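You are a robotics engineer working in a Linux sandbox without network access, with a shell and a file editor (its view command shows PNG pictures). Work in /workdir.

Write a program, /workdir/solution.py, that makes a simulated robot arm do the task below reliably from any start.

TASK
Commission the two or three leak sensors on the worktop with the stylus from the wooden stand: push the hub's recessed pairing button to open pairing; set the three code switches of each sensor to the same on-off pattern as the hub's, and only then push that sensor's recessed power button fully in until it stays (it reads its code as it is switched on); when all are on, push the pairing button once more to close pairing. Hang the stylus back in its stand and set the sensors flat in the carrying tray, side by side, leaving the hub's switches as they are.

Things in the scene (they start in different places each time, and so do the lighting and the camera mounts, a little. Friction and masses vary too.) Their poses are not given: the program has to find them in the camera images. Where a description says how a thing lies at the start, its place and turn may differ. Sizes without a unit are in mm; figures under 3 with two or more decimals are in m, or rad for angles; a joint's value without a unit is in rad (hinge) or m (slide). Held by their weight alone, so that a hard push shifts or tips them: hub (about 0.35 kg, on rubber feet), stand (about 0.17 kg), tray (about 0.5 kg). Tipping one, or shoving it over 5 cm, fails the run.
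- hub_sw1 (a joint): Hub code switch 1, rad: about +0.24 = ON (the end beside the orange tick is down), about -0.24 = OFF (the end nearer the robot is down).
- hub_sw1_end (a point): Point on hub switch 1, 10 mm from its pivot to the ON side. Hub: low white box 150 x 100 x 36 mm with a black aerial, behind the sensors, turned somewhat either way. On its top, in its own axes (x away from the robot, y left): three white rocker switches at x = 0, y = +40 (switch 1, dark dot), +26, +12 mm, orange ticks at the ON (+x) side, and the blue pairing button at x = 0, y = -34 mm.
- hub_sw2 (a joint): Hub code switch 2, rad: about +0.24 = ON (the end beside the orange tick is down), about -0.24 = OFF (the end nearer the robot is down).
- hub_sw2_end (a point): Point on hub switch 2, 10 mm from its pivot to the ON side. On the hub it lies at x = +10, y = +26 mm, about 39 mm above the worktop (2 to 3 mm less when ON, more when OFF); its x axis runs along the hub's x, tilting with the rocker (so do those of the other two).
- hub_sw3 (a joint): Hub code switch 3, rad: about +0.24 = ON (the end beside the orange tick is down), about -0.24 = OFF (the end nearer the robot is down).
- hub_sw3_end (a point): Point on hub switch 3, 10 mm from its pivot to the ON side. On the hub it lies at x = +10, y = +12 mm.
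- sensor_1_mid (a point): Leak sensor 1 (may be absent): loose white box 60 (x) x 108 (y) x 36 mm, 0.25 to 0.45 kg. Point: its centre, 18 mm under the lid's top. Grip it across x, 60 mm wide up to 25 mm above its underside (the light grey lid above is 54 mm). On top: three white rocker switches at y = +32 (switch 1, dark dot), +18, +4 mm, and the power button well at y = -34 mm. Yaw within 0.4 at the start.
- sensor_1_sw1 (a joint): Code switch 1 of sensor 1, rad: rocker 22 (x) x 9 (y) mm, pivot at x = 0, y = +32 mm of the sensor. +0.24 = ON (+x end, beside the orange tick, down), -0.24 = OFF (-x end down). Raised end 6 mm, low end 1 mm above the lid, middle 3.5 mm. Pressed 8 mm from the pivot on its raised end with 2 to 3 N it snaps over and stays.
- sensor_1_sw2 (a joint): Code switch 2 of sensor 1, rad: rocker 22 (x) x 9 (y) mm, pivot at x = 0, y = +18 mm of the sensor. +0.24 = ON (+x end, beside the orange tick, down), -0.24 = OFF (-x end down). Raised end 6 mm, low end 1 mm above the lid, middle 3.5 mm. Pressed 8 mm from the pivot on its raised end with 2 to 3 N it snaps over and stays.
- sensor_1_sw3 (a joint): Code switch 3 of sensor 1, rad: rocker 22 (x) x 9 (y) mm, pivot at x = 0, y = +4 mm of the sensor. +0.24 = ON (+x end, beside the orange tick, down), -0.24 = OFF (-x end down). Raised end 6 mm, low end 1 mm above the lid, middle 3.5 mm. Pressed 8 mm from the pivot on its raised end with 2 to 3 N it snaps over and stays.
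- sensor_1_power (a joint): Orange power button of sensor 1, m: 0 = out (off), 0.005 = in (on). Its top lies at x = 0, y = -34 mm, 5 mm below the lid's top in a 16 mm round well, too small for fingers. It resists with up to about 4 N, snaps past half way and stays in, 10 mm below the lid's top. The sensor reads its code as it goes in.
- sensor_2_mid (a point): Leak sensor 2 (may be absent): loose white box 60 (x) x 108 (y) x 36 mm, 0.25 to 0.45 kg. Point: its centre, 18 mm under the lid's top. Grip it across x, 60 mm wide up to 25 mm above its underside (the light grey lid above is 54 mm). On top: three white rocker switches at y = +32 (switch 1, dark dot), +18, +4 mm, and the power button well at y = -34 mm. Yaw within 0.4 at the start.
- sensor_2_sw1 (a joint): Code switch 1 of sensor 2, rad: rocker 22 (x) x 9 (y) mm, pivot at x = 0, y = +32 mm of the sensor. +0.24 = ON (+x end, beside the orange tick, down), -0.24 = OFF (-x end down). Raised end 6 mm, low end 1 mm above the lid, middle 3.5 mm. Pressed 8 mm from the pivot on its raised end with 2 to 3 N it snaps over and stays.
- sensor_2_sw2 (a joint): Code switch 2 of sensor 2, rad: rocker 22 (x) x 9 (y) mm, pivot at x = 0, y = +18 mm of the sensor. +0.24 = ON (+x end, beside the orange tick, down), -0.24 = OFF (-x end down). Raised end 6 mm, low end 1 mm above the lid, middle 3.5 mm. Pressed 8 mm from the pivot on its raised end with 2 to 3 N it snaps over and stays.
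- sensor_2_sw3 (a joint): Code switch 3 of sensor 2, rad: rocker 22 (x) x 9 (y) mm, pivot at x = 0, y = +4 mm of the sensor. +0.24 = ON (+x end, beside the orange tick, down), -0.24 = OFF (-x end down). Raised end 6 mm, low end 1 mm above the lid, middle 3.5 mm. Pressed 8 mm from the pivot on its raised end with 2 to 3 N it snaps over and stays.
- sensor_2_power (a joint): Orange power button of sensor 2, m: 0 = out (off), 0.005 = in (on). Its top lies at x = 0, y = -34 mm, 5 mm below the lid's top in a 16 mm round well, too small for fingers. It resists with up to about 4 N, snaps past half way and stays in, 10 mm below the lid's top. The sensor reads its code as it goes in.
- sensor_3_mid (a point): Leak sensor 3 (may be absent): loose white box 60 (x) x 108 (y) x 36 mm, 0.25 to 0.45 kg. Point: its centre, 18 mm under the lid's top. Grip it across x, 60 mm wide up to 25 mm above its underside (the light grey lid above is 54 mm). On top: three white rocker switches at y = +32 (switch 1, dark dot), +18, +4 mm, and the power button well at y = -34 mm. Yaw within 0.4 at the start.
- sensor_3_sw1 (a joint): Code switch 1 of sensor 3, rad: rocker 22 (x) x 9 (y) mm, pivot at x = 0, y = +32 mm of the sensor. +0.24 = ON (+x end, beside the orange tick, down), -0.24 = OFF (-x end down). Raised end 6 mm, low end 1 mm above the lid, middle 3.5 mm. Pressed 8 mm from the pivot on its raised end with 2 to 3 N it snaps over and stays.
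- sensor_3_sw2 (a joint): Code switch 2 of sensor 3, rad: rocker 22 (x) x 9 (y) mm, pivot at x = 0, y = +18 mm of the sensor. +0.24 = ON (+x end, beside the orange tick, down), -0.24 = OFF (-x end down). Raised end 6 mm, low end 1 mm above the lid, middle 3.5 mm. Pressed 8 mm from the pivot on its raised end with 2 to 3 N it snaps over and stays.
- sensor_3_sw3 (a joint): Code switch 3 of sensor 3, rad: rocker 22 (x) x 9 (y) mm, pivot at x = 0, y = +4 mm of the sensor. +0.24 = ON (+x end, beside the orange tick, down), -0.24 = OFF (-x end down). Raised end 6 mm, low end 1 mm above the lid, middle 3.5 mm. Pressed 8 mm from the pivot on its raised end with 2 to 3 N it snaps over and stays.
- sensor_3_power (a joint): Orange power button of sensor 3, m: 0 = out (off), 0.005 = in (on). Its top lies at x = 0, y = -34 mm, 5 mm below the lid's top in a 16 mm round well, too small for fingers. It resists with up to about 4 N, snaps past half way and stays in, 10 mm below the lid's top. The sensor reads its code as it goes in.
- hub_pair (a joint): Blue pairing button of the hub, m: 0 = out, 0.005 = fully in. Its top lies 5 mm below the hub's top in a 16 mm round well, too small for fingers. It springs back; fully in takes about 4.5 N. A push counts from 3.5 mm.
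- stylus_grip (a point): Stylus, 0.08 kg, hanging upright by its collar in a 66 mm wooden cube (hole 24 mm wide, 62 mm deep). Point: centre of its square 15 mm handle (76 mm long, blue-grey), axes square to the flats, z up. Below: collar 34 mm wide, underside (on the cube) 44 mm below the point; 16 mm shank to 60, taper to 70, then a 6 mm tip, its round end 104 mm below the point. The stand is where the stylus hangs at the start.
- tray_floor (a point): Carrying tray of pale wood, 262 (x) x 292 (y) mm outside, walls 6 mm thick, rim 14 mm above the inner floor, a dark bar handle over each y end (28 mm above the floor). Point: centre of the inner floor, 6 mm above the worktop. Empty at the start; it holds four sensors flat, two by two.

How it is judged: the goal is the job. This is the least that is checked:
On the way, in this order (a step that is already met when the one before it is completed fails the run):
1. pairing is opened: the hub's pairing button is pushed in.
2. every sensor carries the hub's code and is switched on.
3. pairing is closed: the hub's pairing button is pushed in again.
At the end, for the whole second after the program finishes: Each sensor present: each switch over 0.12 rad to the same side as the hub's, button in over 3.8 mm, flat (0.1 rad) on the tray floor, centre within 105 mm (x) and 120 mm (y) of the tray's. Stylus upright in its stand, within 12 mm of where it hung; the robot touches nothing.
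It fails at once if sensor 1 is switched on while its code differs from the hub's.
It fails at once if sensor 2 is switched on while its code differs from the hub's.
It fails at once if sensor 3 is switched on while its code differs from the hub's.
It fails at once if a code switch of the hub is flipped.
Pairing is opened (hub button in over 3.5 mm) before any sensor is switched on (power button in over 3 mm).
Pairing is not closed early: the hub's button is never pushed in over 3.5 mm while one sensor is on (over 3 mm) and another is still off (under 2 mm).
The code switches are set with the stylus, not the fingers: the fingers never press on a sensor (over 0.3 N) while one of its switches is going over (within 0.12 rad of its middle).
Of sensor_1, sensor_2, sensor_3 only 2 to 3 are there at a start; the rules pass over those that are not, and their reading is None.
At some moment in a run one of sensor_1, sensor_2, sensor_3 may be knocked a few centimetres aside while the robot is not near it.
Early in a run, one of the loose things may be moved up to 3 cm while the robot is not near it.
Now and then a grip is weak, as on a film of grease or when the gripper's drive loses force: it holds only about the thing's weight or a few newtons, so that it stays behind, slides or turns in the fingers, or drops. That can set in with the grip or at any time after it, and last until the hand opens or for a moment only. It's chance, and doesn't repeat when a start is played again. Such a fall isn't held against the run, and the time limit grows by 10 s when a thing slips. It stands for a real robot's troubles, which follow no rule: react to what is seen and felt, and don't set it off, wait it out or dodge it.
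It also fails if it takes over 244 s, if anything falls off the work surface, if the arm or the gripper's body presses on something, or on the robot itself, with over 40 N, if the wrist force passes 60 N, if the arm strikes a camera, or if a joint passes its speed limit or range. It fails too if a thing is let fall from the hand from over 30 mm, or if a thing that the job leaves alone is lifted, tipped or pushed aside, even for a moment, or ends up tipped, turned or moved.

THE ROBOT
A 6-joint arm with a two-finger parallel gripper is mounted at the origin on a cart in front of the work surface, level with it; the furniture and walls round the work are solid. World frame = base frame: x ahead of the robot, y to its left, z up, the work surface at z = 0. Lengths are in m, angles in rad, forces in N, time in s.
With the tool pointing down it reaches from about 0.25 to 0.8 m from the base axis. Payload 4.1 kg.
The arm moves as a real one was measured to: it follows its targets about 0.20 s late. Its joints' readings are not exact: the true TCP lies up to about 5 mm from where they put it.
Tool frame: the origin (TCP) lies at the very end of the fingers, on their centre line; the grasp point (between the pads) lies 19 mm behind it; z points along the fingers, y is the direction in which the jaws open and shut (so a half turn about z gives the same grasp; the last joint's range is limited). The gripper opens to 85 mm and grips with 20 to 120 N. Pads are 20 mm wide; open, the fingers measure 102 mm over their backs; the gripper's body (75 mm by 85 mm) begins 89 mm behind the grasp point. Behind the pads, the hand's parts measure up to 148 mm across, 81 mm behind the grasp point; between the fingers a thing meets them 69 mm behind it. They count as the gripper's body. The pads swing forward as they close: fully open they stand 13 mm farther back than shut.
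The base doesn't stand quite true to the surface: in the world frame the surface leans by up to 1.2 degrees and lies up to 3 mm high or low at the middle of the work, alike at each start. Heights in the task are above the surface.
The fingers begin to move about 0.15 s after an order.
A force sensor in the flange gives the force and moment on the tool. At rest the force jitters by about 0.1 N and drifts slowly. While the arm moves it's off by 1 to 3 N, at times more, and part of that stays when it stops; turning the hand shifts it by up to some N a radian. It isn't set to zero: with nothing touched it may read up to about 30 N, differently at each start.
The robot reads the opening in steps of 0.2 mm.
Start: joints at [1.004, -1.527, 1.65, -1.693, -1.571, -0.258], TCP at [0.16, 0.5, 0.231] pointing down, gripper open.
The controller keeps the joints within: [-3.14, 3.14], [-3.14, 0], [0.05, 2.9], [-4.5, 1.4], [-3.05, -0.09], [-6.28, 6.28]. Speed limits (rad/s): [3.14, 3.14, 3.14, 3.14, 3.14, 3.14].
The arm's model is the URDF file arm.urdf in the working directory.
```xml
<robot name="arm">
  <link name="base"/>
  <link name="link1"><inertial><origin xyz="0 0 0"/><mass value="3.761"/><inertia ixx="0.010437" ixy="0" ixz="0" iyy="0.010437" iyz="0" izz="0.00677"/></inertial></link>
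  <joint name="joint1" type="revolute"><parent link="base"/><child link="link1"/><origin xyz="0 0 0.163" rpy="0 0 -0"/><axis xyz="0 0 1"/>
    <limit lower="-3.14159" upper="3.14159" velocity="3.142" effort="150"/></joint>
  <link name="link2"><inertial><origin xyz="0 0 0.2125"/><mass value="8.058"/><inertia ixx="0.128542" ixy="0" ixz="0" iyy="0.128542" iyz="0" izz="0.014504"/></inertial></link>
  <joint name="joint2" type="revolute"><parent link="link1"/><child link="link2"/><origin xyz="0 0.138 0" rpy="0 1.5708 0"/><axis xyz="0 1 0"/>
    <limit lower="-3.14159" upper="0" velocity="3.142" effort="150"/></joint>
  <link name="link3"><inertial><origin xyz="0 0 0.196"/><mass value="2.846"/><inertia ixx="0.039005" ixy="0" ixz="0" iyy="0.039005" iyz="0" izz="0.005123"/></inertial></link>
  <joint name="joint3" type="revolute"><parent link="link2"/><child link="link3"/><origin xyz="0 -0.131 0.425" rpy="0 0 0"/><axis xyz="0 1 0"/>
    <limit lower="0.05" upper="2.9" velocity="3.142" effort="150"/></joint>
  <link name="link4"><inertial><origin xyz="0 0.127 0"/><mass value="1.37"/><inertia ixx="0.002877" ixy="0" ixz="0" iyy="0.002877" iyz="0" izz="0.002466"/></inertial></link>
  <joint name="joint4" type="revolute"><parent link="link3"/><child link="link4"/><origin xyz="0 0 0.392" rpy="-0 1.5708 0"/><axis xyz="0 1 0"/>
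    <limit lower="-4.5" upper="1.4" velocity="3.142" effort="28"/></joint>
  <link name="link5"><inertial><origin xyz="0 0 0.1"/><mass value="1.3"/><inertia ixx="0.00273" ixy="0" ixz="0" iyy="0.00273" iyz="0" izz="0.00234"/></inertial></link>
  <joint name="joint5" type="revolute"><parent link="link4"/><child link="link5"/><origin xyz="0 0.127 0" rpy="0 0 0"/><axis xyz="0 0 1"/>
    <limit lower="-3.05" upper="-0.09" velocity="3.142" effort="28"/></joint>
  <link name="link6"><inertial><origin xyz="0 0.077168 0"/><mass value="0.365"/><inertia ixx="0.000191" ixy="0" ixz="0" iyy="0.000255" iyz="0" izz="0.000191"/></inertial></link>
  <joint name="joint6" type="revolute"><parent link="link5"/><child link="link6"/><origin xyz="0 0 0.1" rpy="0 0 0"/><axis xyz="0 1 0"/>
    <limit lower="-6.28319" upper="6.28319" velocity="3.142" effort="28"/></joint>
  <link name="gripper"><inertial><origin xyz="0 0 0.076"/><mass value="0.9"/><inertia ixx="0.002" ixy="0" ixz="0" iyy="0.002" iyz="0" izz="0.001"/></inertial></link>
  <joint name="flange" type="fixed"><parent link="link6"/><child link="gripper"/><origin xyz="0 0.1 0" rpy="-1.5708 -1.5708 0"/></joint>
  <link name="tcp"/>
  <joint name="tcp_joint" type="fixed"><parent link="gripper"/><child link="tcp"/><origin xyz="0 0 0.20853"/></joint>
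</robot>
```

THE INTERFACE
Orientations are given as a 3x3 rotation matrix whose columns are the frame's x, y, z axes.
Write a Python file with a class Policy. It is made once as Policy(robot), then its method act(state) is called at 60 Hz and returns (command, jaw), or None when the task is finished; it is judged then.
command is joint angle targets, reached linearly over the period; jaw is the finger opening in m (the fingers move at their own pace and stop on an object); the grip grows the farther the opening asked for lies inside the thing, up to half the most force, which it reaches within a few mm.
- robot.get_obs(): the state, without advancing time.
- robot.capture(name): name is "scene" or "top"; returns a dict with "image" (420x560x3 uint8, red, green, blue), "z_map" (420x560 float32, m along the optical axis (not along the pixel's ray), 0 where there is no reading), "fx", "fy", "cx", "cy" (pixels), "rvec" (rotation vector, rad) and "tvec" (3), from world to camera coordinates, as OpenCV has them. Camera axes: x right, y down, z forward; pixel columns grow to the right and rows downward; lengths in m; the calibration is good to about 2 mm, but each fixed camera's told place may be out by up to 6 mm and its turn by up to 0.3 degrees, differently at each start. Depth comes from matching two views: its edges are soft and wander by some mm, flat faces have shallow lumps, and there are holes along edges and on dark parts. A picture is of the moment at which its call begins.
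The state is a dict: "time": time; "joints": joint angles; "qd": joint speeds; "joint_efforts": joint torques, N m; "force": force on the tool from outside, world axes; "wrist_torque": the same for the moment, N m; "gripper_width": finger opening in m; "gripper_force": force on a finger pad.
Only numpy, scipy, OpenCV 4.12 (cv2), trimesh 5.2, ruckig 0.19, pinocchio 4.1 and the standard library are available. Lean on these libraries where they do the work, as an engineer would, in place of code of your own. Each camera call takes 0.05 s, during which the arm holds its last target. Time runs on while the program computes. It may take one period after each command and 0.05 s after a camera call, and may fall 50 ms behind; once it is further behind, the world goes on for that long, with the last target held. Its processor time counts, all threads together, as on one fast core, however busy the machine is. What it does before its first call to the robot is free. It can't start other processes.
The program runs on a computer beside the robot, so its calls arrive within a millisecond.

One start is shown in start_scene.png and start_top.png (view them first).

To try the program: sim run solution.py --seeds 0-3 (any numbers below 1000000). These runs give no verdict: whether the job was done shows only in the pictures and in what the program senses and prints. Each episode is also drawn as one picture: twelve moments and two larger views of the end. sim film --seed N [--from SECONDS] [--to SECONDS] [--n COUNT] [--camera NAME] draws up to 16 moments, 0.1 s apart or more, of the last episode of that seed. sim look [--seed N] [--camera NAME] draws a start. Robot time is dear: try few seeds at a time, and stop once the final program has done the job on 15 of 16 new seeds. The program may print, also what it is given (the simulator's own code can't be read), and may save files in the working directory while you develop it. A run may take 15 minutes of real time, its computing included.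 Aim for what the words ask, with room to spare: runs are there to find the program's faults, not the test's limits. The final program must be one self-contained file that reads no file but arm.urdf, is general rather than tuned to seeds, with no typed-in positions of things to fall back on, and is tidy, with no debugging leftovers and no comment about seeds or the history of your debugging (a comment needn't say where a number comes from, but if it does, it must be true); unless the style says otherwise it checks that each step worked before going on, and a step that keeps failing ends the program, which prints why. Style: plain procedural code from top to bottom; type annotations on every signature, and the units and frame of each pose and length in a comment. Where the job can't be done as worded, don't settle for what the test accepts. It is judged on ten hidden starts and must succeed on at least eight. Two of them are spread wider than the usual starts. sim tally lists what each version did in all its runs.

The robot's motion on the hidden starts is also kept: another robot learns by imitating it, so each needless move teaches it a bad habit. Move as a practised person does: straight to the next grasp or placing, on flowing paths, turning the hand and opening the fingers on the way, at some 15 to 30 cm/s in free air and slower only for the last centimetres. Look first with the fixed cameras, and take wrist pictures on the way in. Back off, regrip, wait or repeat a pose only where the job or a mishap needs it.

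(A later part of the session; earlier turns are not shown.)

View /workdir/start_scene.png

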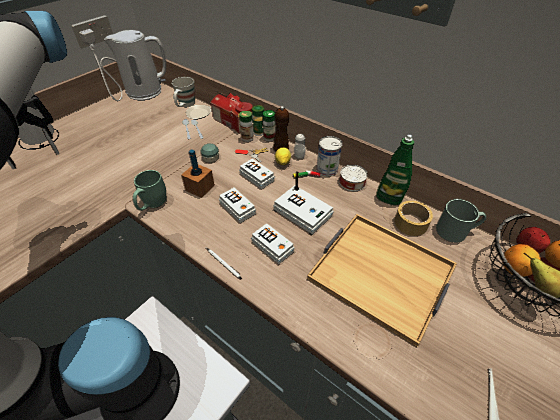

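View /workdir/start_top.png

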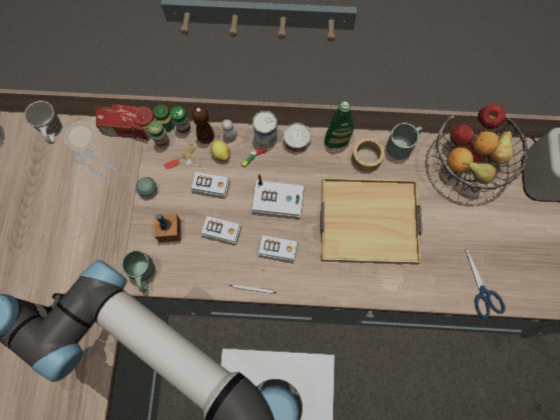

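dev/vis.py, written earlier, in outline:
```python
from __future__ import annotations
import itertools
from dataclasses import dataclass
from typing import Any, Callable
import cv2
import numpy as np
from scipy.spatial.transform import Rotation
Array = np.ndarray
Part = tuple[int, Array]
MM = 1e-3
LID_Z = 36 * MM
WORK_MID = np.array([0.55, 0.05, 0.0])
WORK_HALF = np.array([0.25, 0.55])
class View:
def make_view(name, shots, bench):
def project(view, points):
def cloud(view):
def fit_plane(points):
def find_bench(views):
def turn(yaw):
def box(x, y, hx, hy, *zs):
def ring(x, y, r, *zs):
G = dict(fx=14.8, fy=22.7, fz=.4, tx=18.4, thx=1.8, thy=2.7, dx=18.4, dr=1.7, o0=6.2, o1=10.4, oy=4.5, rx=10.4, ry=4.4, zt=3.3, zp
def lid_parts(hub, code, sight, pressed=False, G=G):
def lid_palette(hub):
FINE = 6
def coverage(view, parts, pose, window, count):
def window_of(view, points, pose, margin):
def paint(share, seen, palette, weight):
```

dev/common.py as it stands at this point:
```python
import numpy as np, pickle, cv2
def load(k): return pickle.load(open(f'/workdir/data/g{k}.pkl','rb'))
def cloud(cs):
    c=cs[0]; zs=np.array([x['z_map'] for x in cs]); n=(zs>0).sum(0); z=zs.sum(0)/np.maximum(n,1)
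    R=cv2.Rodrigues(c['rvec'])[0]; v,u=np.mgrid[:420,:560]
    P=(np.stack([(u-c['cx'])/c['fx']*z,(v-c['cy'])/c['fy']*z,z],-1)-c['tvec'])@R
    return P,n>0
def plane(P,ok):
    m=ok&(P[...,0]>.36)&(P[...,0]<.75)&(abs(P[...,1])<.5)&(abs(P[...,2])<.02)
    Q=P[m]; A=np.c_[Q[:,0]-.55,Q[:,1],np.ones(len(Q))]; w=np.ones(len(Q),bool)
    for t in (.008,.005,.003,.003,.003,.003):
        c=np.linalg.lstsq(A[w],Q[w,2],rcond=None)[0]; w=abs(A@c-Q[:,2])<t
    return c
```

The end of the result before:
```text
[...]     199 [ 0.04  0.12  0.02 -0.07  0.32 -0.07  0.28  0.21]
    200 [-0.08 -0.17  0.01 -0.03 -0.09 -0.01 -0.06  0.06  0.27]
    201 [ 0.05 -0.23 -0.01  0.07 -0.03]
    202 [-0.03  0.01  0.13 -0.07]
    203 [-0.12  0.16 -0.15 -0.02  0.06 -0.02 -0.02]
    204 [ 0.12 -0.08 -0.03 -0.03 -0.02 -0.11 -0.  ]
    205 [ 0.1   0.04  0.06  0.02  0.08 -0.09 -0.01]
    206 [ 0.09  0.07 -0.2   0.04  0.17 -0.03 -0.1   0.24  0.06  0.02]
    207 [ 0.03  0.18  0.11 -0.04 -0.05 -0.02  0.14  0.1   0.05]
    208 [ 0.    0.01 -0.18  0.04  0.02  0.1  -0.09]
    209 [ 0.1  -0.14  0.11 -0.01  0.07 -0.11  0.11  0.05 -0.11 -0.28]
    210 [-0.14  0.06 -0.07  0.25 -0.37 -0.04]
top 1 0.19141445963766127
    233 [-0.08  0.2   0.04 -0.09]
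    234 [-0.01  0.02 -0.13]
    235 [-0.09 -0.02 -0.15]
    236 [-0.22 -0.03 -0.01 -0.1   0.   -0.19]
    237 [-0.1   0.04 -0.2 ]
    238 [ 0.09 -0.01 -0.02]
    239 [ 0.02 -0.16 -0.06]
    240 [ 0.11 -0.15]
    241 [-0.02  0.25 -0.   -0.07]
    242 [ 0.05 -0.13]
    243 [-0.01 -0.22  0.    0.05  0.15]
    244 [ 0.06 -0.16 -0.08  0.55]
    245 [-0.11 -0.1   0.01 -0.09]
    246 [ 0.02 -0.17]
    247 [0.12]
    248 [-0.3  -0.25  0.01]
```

```bash
cd /workdir; cat >> dev/vis.py <<'E'

def stylus_parts(base=0):
    return [(1, ring(0, 0, 3, base + 3, base + 34)), (1, ring(0, 0, 2, base + .8, base + 3)), (2, np.vstack([ring(0, 0, 3, base + 34), ring(0, 0, 8, base + 44)])), (2, ring(0, 0, 8, base + 44, base + 60)), (3, ring(0, 0, 17, base + 60, base + 66)), (4, ring(0, 0, 17, base + 66))]

def stand_parts(loaded):
    cube = [(1, box(0, 0, 33, 33, 0, 66)), (2, box(0, 0, 33, 33, 66))]
    if not loaded:
        return cube + [(3, box(0, 0, 12, 12, 66))]
    return cube + [(3, ring(0, 0, 17, 66, 72)), (4, box(0, 0, 7.5, 7.5, 72, 146)), (4, ring(0, 0, 8, 146, 150)), (5, ring(0, 0, 8, 150))]
STAND_PALETTE = np.array([[185,155,130],[85,52,32],[205,120,60],[35,42,52],[25,50,65],[55,115,145]],float)
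E
cat > dev/t4.py <<'E'
from vis import *
import pickle
from common import load
np.set_printoptions(precision=3,suppress=True,linewidth=200)
def rough_stand(v):
    P,C=cloud(v); m=(abs(P[:,:2]-WORK_MID[:2])<WORK_HALF).all(1)
    blue=P[m&(C[:,2]>1.25*C[:,0])&(C[:,2]>C[:,1])&(P[:,2]>.075)&(P[:,2]<.17)]
    top=P[m&(C[:,0]>1.3*C[:,1])&(C[:,1]>1.2*C[:,2])&(abs(P[:,2]-.066)<.015)]
    from scipy.spatial import cKDTree
    n=cKDTree(top[:,:2]).query_ball_point(blue[:,:2],.04,return_length=True); b=blue[n.argmax()]
    t=top[np.linalg.norm(top[:,:2]-b[:2],axis=1)<.06]
    return np.median(t[:,:2],0),n.max()
STEP=np.diag([1e-3,1e-3,2e-3,.04])[[0,1,3]]
def fit_stand(v,xy,dbg=None):
    best=None
    for yaw in (-.5,0,.5):
        p=np.r_[xy,0,yaw]
        for _ in range(2):
            w=window_of(v,np.vstack([box(0,0,33,33,50,66),ring(0,0,8,150)]),p,2)
            d={}; p,e=fit(v,stand_parts(True),STAND_PALETTE,p,STEP,*w,4,d)
        if best is None or e.mean()<best[1]: best=(p,e.mean(),d)
    return best
if __name__=='__main__':
  L=[]
  for k in range(12):
    d=load(k); B=find_bench([make_view(n,d[n][:1],np.eye(4)) for n in('scene','top')])
    for n in('scene','top'):
        v=make_view(n,d[n][:2],B); xy,c=rough_stand(v); p,e,dd=fit_stand(v,xy); print(k,n,xy,c,p,round(e,3))
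        L.append(cv2.resize(np.hstack([cv2.copyMakeBorder(np.clip(x,0,255).astype(np.uint8),0,60,0,60,0)[:52,:42,::-1] for x in (dd['seen'],dd['model'])]),None,fx=5,fy=5,interpolation=0))
  cv2.imwrite('pics/a.png',np.vstack([np.hstack(L[i*4:i*4+4]) for i in range(6)]))
E
OMP_NUM_THREADS=1 python dev/t4.py
```

View /workdir/pics/a.png

```text
0 scene [0.448 0.394] 316 [ 0.452  0.4    0.    -0.096] 0.38
0 top [0.454 0.398] 389 [0.452 0.397 0.    0.047] 0.582
1 scene [0.498 0.387] 261 [ 0.501  0.388  0.    -0.24 ] 0.54
1 top [0.492 0.394] 356 [ 0.486  0.394  0.    -0.149] 0.526
2 scene [0.453 0.312] 282 [0.46  0.313 0.    0.359] 0.593
2 top [0.462 0.305] 343 [0.459 0.303 0.    0.017] 0.628
3 scene [0.446 0.325] 287 [ 0.449  0.329  0.    -0.299] 0.557
3 top [0.443 0.323] 361 [ 0.441  0.321  0.    -0.196] 0.394
4 scene [0.441 0.39 ] 297 [0.446 0.39  0.    0.148] 0.496
4 top [0.442 0.393] 343 [0.454 0.399 0.    0.407] 0.159
5 scene [0.439 0.312] 354 [ 0.445  0.315  0.    -0.02 ] 0.683
5 top [0.447 0.323] 312 [0.455 0.327 0.    0.413] 0.055
6 scene [0.459 0.362] 346 [ 0.464  0.37   0.    -0.383] 0.609
6 top [0.461 0.37 ] 309 [ 0.468  0.376  0.    -0.348] 0.278
7 scene [0.448 0.358] 290 [0.453 0.358 0.    0.019] 0.511
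7 top [0.456 0.363] 374 [0.453 0.36  0.    0.278] 0.575
8 scene [0.498 0.378] 295 [ 0.503  0.381  0.    -0.142] 0.454
8 top [0.498 0.382] 357 [0.494 0.379 0.    0.157] 0.568
9 scene [0.43  0.364] 369 [ 0.437  0.366  0.    -0.095] 0.656
9 top [0.444 0.37 ] 348 [0.445 0.368 0.    0.321] 0.676
10 scene [0.472 0.356] 307 [ 0.476  0.363  0.    -0.186] 0.316
10 top [0.469 0.36 ] 333 [ 0.465  0.359  0.    -0.127] 0.249
11 scene [0.481 0.348] 260 [ 0.487  0.354  0.    -0.256] 0.624
11 top [0.477 0.351] 346 [ 0.475  0.348  0.    -0.015] 0.493
```

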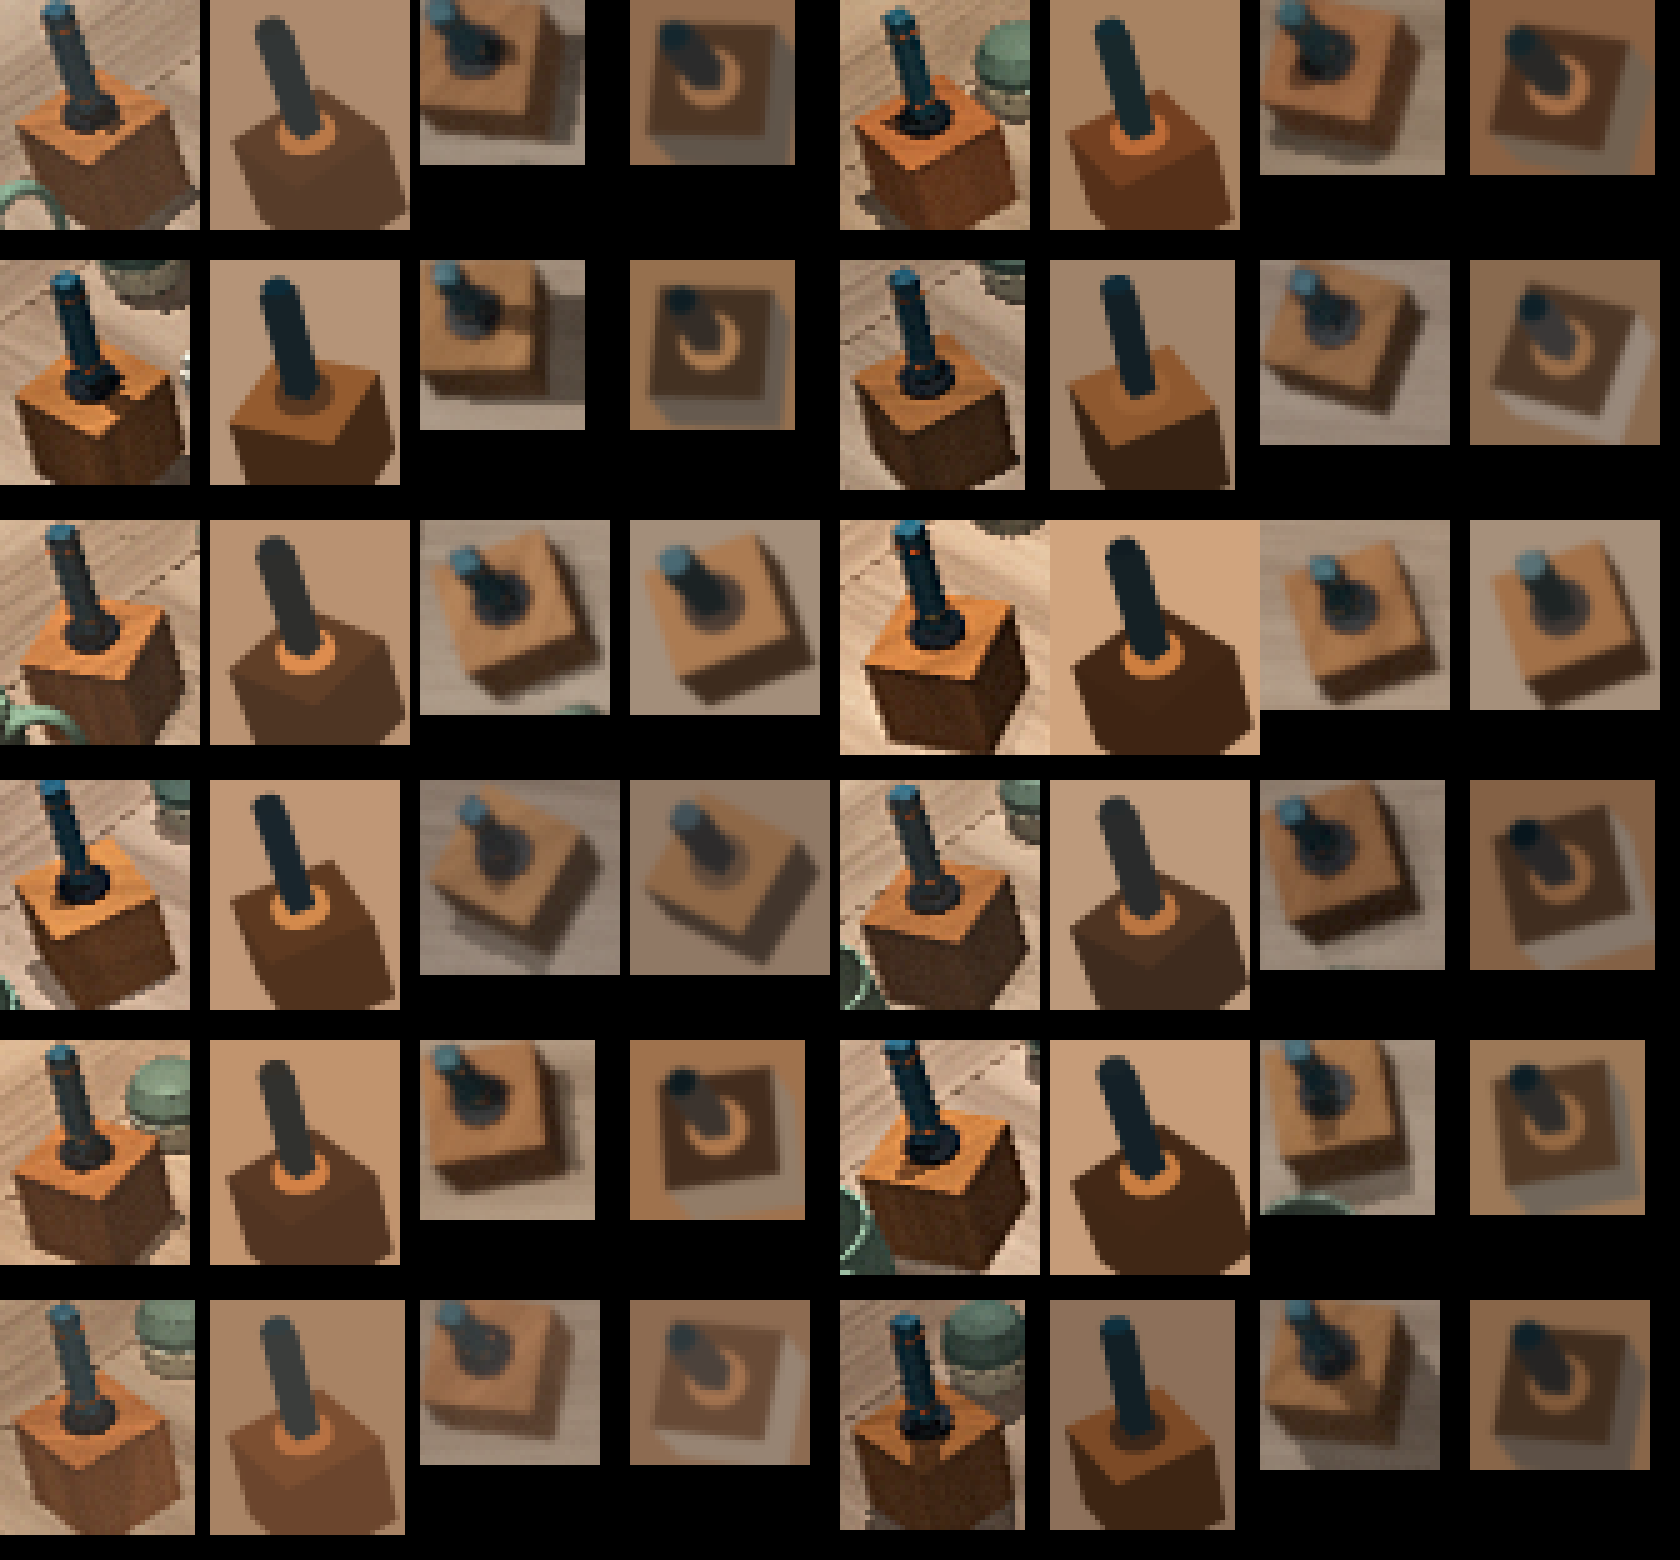

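```bash
cd /workdir; cat >> dev/vis.py <<'E'

def rectified(view, pose, half, cell):
    """pose xyz = centre on the plane"""
    size = np.int32(np.round(np.asarray(half) / cell)) * 2 + 1
    axes = turn(pose[3])[:, :2] * cell
    plane = view.matrix @ np.r_[np.c_[axes, pose[:3] - axes @ (size // 2)], [[0, 0, 1]]]
    image = cv2.warpPerspective(view.image, plane, tuple(size), flags=cv2.INTER_LINEAR | cv2.WARP_INVERSE_MAP, borderMode=cv2.BORDER_REPLICATE)
    return View("top", image, view.depth, np.linalg.solve(plane, view.matrix), view.eye)

def search(view, parts, palette, pose, height, half, reach, yaws, cell, count=1):
    found = []
    for yaw in yaws:
        at = np.r_[pose[:3], yaw]; lifted = at + [0, 0, height, 0]
        small = rectified(view, lifted, half, cell)
        template = np.float32(coverage(small, parts, at, (np.zeros(2), small.image.shape[1::-1]), len(palette)) @ palette)
        score = cv2.matchTemplate(rectified(view, lifted, np.add(half, reach), cell).image, template, cv2.TM_CCOEFF_NORMED)
        for _ in range(count):
            _, best, _, peak = cv2.minMaxLoc(score)
            shift = (np.array(peak) - (np.array(score.shape[::-1]) - 1) / 2) * cell
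            found.append((best, at + np.r_[turn(yaw)[:2, :2] @ shift, 0, 0]))
            cv2.circle(score, peak, round(min(half) / cell), -1, -1)
    found.sort(key=lambda f: -f[0]); kept = []
    for f in found:
        if len(kept) < count and all(np.linalg.norm(f[1][:2] - k[1][:2]) > 1.5 * min(half) for k in kept): kept.append(f)
    return kept
def tray_parts():
    parts = [(1, box(0, 0, 131, 146, 0, 20)), (2, box(0, 0, 131, 146, 20)), (1, box(0, 0, 125, 140, 20)), (2, box(0, 0, 125, 140, 6) * [1, 1, 1])]
    parts += [(2, box(-128, 0, 3, 146, 20)), (2, box(0, 143, 131, 3, 20)), (2, box(0, -143, 131, 3, 20))]
    return parts + [(3, box(0, y, 45, 4, 26, 34)) for y in (-146, 146)]
TRAY_PALETTE = np.array([[185,155,130],[115,85,50],[235,190,115],[60,60,62]],float)
E
cat > dev/t5.py <<'E'
from t4 import *
import time
G.update(pickle.load(open('data/G2.pkl','rb')))
def find_stand(v):
    xy,c=rough_stand(v)
    s,p=search(v,stand_parts(True),STAND_PALETTE,np.r_[xy,0,0],.066,(.044,.044),.04,np.arange(-.75,.8,.15),.002)[0]
    w=window_of(v,np.vstack([box(0,0,33,33,55,66),ring(0,0,8,150)]),p,2); d={}
    p,e=fit(v,stand_parts(True),STAND_PALETTE,p,STEP,*w,4,d)
    return s,p,e.mean(),d
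if __name__=='__main__':
  L=[]
  for k in range(12):
    d=load(k); B=find_bench([make_view(n,d[n][:1],np.eye(4)) for n in('scene','top')])
    for n in('scene','top'):
        v=make_view(n,d[n][:2],B); t0=time.time(); s,p,e,dd=find_stand(v); t1=time.time()
        st,pt=search(v,tray_parts(),TRAY_PALETTE,np.r_[WORK_MID,0],.02,(.145,.165),.5,np.arange(-.4,.41,.05),.005)[0]; t2=time.time()
        mid=np.r_[WORK_MID[:2],.036,0]
        S=search(v,lid_parts(False,(1,0,1),v.eye-mid[:3]),lid_palette(False),mid,0,(.03,.054),.42,np.arange(-.6,.61,.1),.003,4); t3=time.time()
        H=search(v,lid_parts(True,(1,0,1),v.eye-mid[:3]),lid_palette(True),mid,0,(.051,.075),.42,np.arange(-.6,.61,.1),.003,2)
        print(k,n,round(s,2),p,round(e,3),'tray',round(st,2),pt,np.array([x[0] for x in S]),np.array([x[0] for x in H]),np.diff([t0,t1,t2,t3]))
        L.append(cv2.resize(np.hstack([cv2.copyMakeBorder(np.clip(x,0,255).astype(np.uint8),0,60,0,60,0)[:52,:42,::-1] for x in (dd['seen'],dd['model'])]),None,fx=5,fy=5,interpolation=0))
  cv2.imwrite('pics/a.png',np.vstack([np.hstack(L[i*4:i*4+4]) for i in range(6)]))
E
OMP_NUM_THREADS=1 python dev/t5.py
```

View /workdir/pics/a.png

```text
0 scene 0.95 [ 0.463  0.418  0.    -0.024] 0.135 tray 0.75 [ 0.489 -0.367  0.    -0.05 ] [0.888 0.878 0.839 0.699] [0.854 0.423] [0.052 0.133 0.206]
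0 top 0.94 [ 0.466  0.413  0.    -0.017] 0.096 tray 0.82 [ 0.494 -0.368  0.    -0.05 ] [0.906 0.845 0.832 0.737] [0.892 0.39 ] [0.047 0.126 0.2  ]
1 scene 0.9 [ 0.51   0.402  0.    -0.193] 0.272 tray 0.75 [ 0.535 -0.31   0.    -0.   ] [0.895 0.854 0.735 0.4  ] [0.924 0.414] [0.047 0.126 0.2  ]
1 top 0.94 [ 0.503  0.408  0.    -0.171] 0.087 tray 0.81 [ 0.525 -0.3    0.    -0.   ] [0.89  0.881 0.734 0.429] [0.934 0.379] [0.047 0.128 0.199]
2 scene 0.91 [0.467 0.322 0.    0.058] 0.263 tray 0.76 [ 0.477 -0.274  0.    -0.1  ] [0.895 0.888 0.853 0.676] [0.882 0.403] [0.046 0.127 0.213]
2 top 0.91 [0.475 0.319 0.    0.072] 0.138 tray 0.76 [ 0.491 -0.286  0.    -0.1  ] [0.896 0.888 0.879 0.734] [0.873 0.394] [0.044 0.13  0.207]
3 scene 0.94 [ 0.455  0.339  0.    -0.229] 0.191 tray 0.79 [ 0.441 -0.335  0.    -0.05 ] [0.912 0.898 0.867 0.712] [0.894 0.412] [0.048 0.13  0.21 ]
3 top 0.93 [ 0.456  0.335  0.    -0.216] 0.053 tray 0.79 [ 0.44 -0.34  0.   -0.05] [0.906 0.863 0.847 0.748] [0.903 0.403] [0.045 0.131 0.205]
4 scene 0.94 [0.457 0.405 0.    0.43 ] 0.158 tray 0.73 [ 0.49  -0.335  0.    -0.   ] [0.878 0.864 0.833 0.729] [0.929 0.386] [0.045 0.125 0.199]
4 top 0.92 [0.456 0.4   0.    0.416] 0.063 tray 0.78 [ 0.485 -0.335  0.    -0.   ] [0.92  0.914 0.867 0.748] [0.963 0.394] [0.046 0.13  0.199]
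5 scene 0.96 [0.458 0.333 0.    0.42 ] 0.197 tray 0.74 [ 0.445 -0.256  0.     0.05 ] [0.919 0.861 0.834 0.63 ] [0.899 0.384] [0.047 0.131 0.208]
5 top 0.93 [0.455 0.327 0.    0.415] 0.051 tray 0.69 [ 0.44  -0.256  0.     0.05 ] [0.945 0.929 0.907 0.737] [0.913 0.373] [0.046 0.13  0.209]
6 scene 0.94 [ 0.476  0.388  0.    -0.351] 0.192 tray 0.77 [ 0.503 -0.318  0.     0.05 ] [0.928 0.911 0.904 0.69 ] [0.878 0.403] [0.046 0.126 0.208]
6 top 0.92 [ 0.472  0.38   0.    -0.35 ] 0.059 tray 0.78 [ 0.499 -0.323  0.     0.05 ] [0.919 0.898 0.877 0.711] [0.904 0.386] [0.047 0.131 0.201]
7 scene 0.94 [0.464 0.373 0.    0.32 ] 0.161 tray 0.75 [ 0.47 -0.33  0.   -0.  ] [0.877 0.849 0.69  0.431] [0.901 0.381] [0.046 0.128 0.201]
7 top 0.93 [0.467 0.374 0.    0.339] 0.063 tray 0.8 [ 0.48 -0.33  0.   -0.  ] [0.928 0.908 0.729 0.466] [0.915 0.386] [0.045 0.125 0.2  ]
8 scene 0.92 [0.516 0.399 0.    0.197] 0.236 tray 0.74 [ 0.504 -0.333  0.     0.05 ] [0.911 0.9   0.848 0.704] [0.899 0.423] [0.045 0.121 0.205]
8 top 0.93 [0.51  0.396 0.    0.193] 0.075 tray 0.74 [ 0.499 -0.333  0.     0.05 ] [0.939 0.93  0.889 0.755] [0.926 0.37 ] [0.046 0.132 0.211]
9 scene 0.93 [0.452 0.388 0.    0.363] 0.215 tray 0.75 [ 0.528 -0.312  0.     0.05 ] [0.898 0.89  0.661 0.415] [0.859 0.378] [0.048 0.134 0.209]
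9 top 0.91 [0.461 0.382 0.    0.379] 0.106 tray 0.79 [ 0.538 -0.311  0.     0.05 ] [0.893 0.862 0.705 0.416] [0.896 0.419] [0.045 0.124 0.198]
10 scene 0.96 [ 0.486  0.378  0.    -0.135] 0.12 tray 0.78 [ 0.489 -0.311  0.    -0.1  ] [0.848 0.847 0.834 0.655] [0.886 0.441] [0.046 0.125 0.202]
10 top 0.95 [ 0.482  0.373  0.    -0.143] 0.039 tray 0.81 [ 0.484 -0.31   0.    -0.1  ] [0.895 0.895 0.874 0.682] [0.873 0.374] [0.044 0.124 0.202]
11 scene 0.85 [ 0.493  0.361  0.    -0.055] 0.454 tray 0.81 [ 0.442 -0.305  0.    -0.05 ] [0.876 0.841 0.839 0.675] [0.873 0.387] [0.047 0.133 0.208]
11 top 0.9 [ 0.491  0.363  0.    -0.03 ] 0.184 tray 0.8 [ 0.442 -0.305  0.    -0.05 ] [0.898 0.885 0.864 0.73 ] [0.901 0.345] [0.044 0.125 0.208]
```

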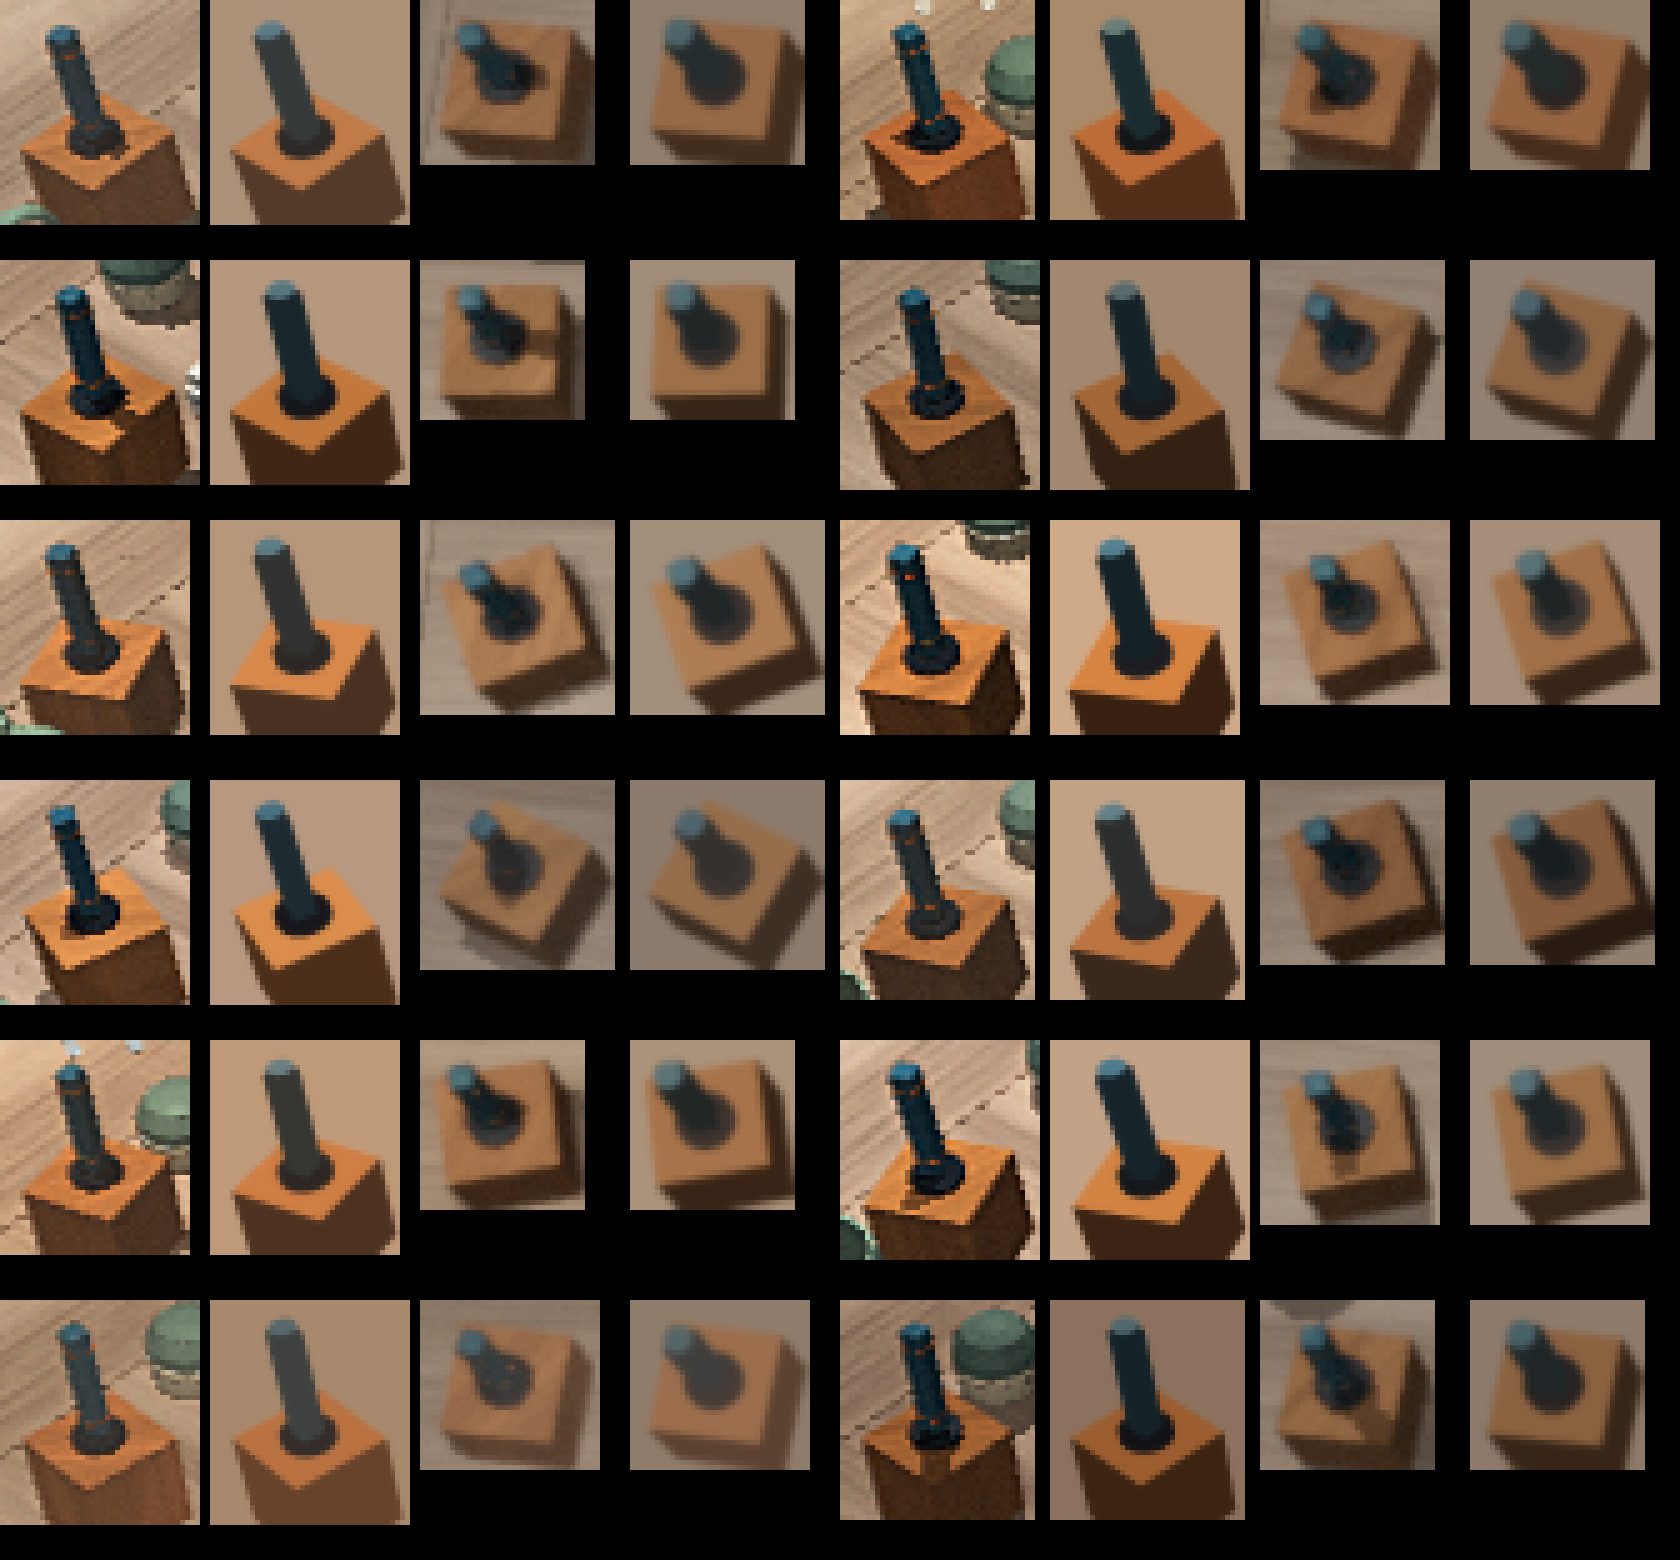

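```bash
cd /workdir; cat > dev/e1.py <<'E'
import sys,os,pickle; sys.path.insert(0,'/workdir/dev')
from t5 import *
import pinocchio as pin
MODEL=pin.buildModelFromUrdf('/workdir/arm.urdf'); DATA=MODEL.createData(); TCP=MODEL.getFrameId('tcp')
DOWN=np.diag([1.,-1,-1]); DT=1/60
def fk(q): pin.framesForwardKinematics(MODEL,DATA,q); return DATA.oMf[TCP].homogeneous.copy()
def ik(T,q):
    for _ in range(4):
        e=pin.log6(pin.SE3(np.linalg.solve(fk(q),T))).vector
        q=q+np.linalg.solve(pin.computeFrameJacobian(MODEL,DATA,q,TCP),e)
    return q
def mat(p): T=np.eye(4); T[:3,:3]=Rotation.from_euler('ZYX',p[3:]).as_matrix()@DOWN; T[:3,3]=p[:3]; return T
def vec(T): return np.r_[T[:3,3],Rotation.from_matrix(T[:3,:3]@DOWN).as_euler('ZYX')]
def path(p,legs,sm=.3):
    P=[p]; T=[0]
    for g,v in legs: T.append(T[-1]+max(np.linalg.norm(g[:3]-P[-1][:3])/v,abs(g[3:]-P[-1][3:]).max()/1.2,1e-3)); P.append(g)
    w=np.hanning(int(sm/DT)+2)[1:-1]; w/=w.sum(); t=np.arange(-len(w)+2,T[-1]/DT+len(w))*DT
    return np.array([np.convolve(np.interp(t,T,c),w,'valid') for c in np.array(P).T]).T
class Policy:
    def __init__(s,r): s.r=r; s.g=s.run(); s.log=[]; s.shots=[]; s.tag=''
    def act(s,st):
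        s.st=st; o=next(s.g,None)
        if o is None:
            pickle.dump((s.log,s.shots,s.B,s.info),open(f'/workdir/data/e1_{os.getpid()}_{int(abs(s.log[0][1]["force"][0])*1000)}.pkl','wb')); return None
        s.log.append((s.tag,st,s.p.copy(),vec(np.linalg.solve(s.B,fk(st['joints']))),s.jaw)); return o
    def go(s,legs,sm=.3,lim=None):
        f0=s.st['force'][2]
        for p in path(s.p,legs,sm):
            if lim and s.st['force'][2]-f0>lim: return
            s.p=p; s.q=ik(s.B@mat(p),s.q); yield s.q,s.jaw
    def wait(s,t):
        for _ in range(int(t/DT)): yield s.q,s.jaw
    def shot(s,name):
        s.shots.append((name,vec(np.linalg.solve(s.B,fk(s.r.get_obs()['joints']))),s.r.capture('scene'),s.r.capture('top')))
    def run(s):
        d={n:[s.r.capture(n)] for n in('scene','top')}
        s.B=B=find_bench([make_view(n,d[n],np.eye(4)) for n in d]); V=[make_view(n,d[n],B) for n in d]
        s.q=s.st['joints'].copy(); s.p=vec(np.linalg.solve(B,fk(s.q))); print(s.p); s.jaw=.05; s.shot('start')
        st=[find_stand(v)[1] for v in V]; mid=np.r_[WORK_MID[:2],.036,0]
        hub=[search(v,lid_parts(True,(1,0,1),v.eye-mid[:3]),lid_palette(True),mid,0,(.051,.075),.42,np.arange(-.6,.61,.1),.003,1)[0][1] for v in V]
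        s.info=(st,hub); print(st,hub); st=np.mean(st,0); hub=np.mean(hub,0)
        yaw=st[3]+np.pi/2*np.round((s.p[3]-st[3])/(np.pi/2))
        P=lambda xy,z:np.r_[xy[:2],z,yaw,0,0]
        s.tag='approach'; yield from s.go([(P(st,.19),.27),(P(st,.165),.2)]); yield from s.wait(.4); s.shot('above')
        yield from s.go([(P(st,.08),.12)]); yield from s.wait(.4); s.shot('around')
        s.tag='close'; s.jaw=0.; yield from s.wait(1.2); s.shot('closed'); print(s.st['gripper_width'],s.st['gripper_force'])
        s.tag='lift'; yield from s.go([(P(st,.18),.15)]); yield from s.wait(.4); s.shot('lifted')
        b=hub[:3]+turn(hub[3])@[0,-.034,0]; L=.074
        s.tag='carry'; yield from s.go([(P(b,.2),.27),(P(b,.036+L+.02),.15)]); yield from s.wait(.6); s.shot('hover')
        b=hub[:3]+turn(hub[3])@[-.03,-.02,0]
        yield from s.go([(P(b,.036+L+.012),.1)]); yield from s.wait(.6); s.shot('hover2')
        s.tag='press'; yield from s.go([(P(b,.036+L-.012),.005)],.1,3); s.tag='hold'; yield from s.wait(.8); s.shot('touch')
        z=s.p[2]; s.tag='up'; yield from s.go([(P(b,z+.008),.05)],.15); yield from s.wait(.4)
        s.tag='press2'; yield from s.go([(P(b,z-.006),.015)],.1,2); s.tag='up2'; yield from s.go([(P(b,z+.02),.08)],.1); yield from s.wait(.5)
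E
sim run dev/e1.py --seeds 0-1; ls data pics
```

```text
seed 0: ran (19.42 s, 0.53 s of it while the program computed)
  peaks (forces smoothed over 0.04 s; joint_speed as a share of its limit): {'wrist_N': 9.22, 'joint_speed': 0.22}
  printed:
    [ 0.156  0.501  0.221  1.262 -0.002 -0.016]
    [array([ 0.463,  0.418,  0.   , -0.024]), array([ 0.466,  0.413,  0.   , -0.018])] [array([ 0.597, -0.112,  0.036, -0.3  ]), array([ 0.604, -0.111,  0.036, -0.3  ])]
    0.0147 59.159921344398754
seed 1: ran (19.27 s, 0.54 s of it while the program computed)
  peaks (forces smoothed over 0.04 s; joint_speed as a share of its limit): {'wrist_N': 9.25, 'joint_speed': 0.17}
  printed:
    [ 0.157  0.501  0.224  1.262 -0.001 -0.01 ]
    [array([ 0.51 ,  0.402,  0.   , -0.192]), array([ 0.503,  0.408,  0.   , -0.17 ])] [array([ 0.56 , -0.05 ,  0.036, -0.3  ]), array([ 0.553, -0.042,  0.036, -0.3  ])]
    0.01372 60.16072874668464
seed 0 drawn, picture: /workdir/pics/film_14_0.png
seed 1 drawn, picture: /workdir/pics/film_14_1.png
2 run
data:
G.pkl
G2.pkl
coarse.pkl
e1_1544_4826.pkl
e1_1545_1347.pkl
g0.pkl
g1.pkl
g10.pkl
g11.pkl
g2.pkl
g3.pkl
g4.pkl
g5.pkl
g6.pkl
g7.pkl
g8.pkl
g9.pkl
inst.pkl
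inst2.pkl

pics:
a.png
film_14_0.png
film_14_1.png
look_1.png
scene.png
scenez.png
top.png
topz.png
```

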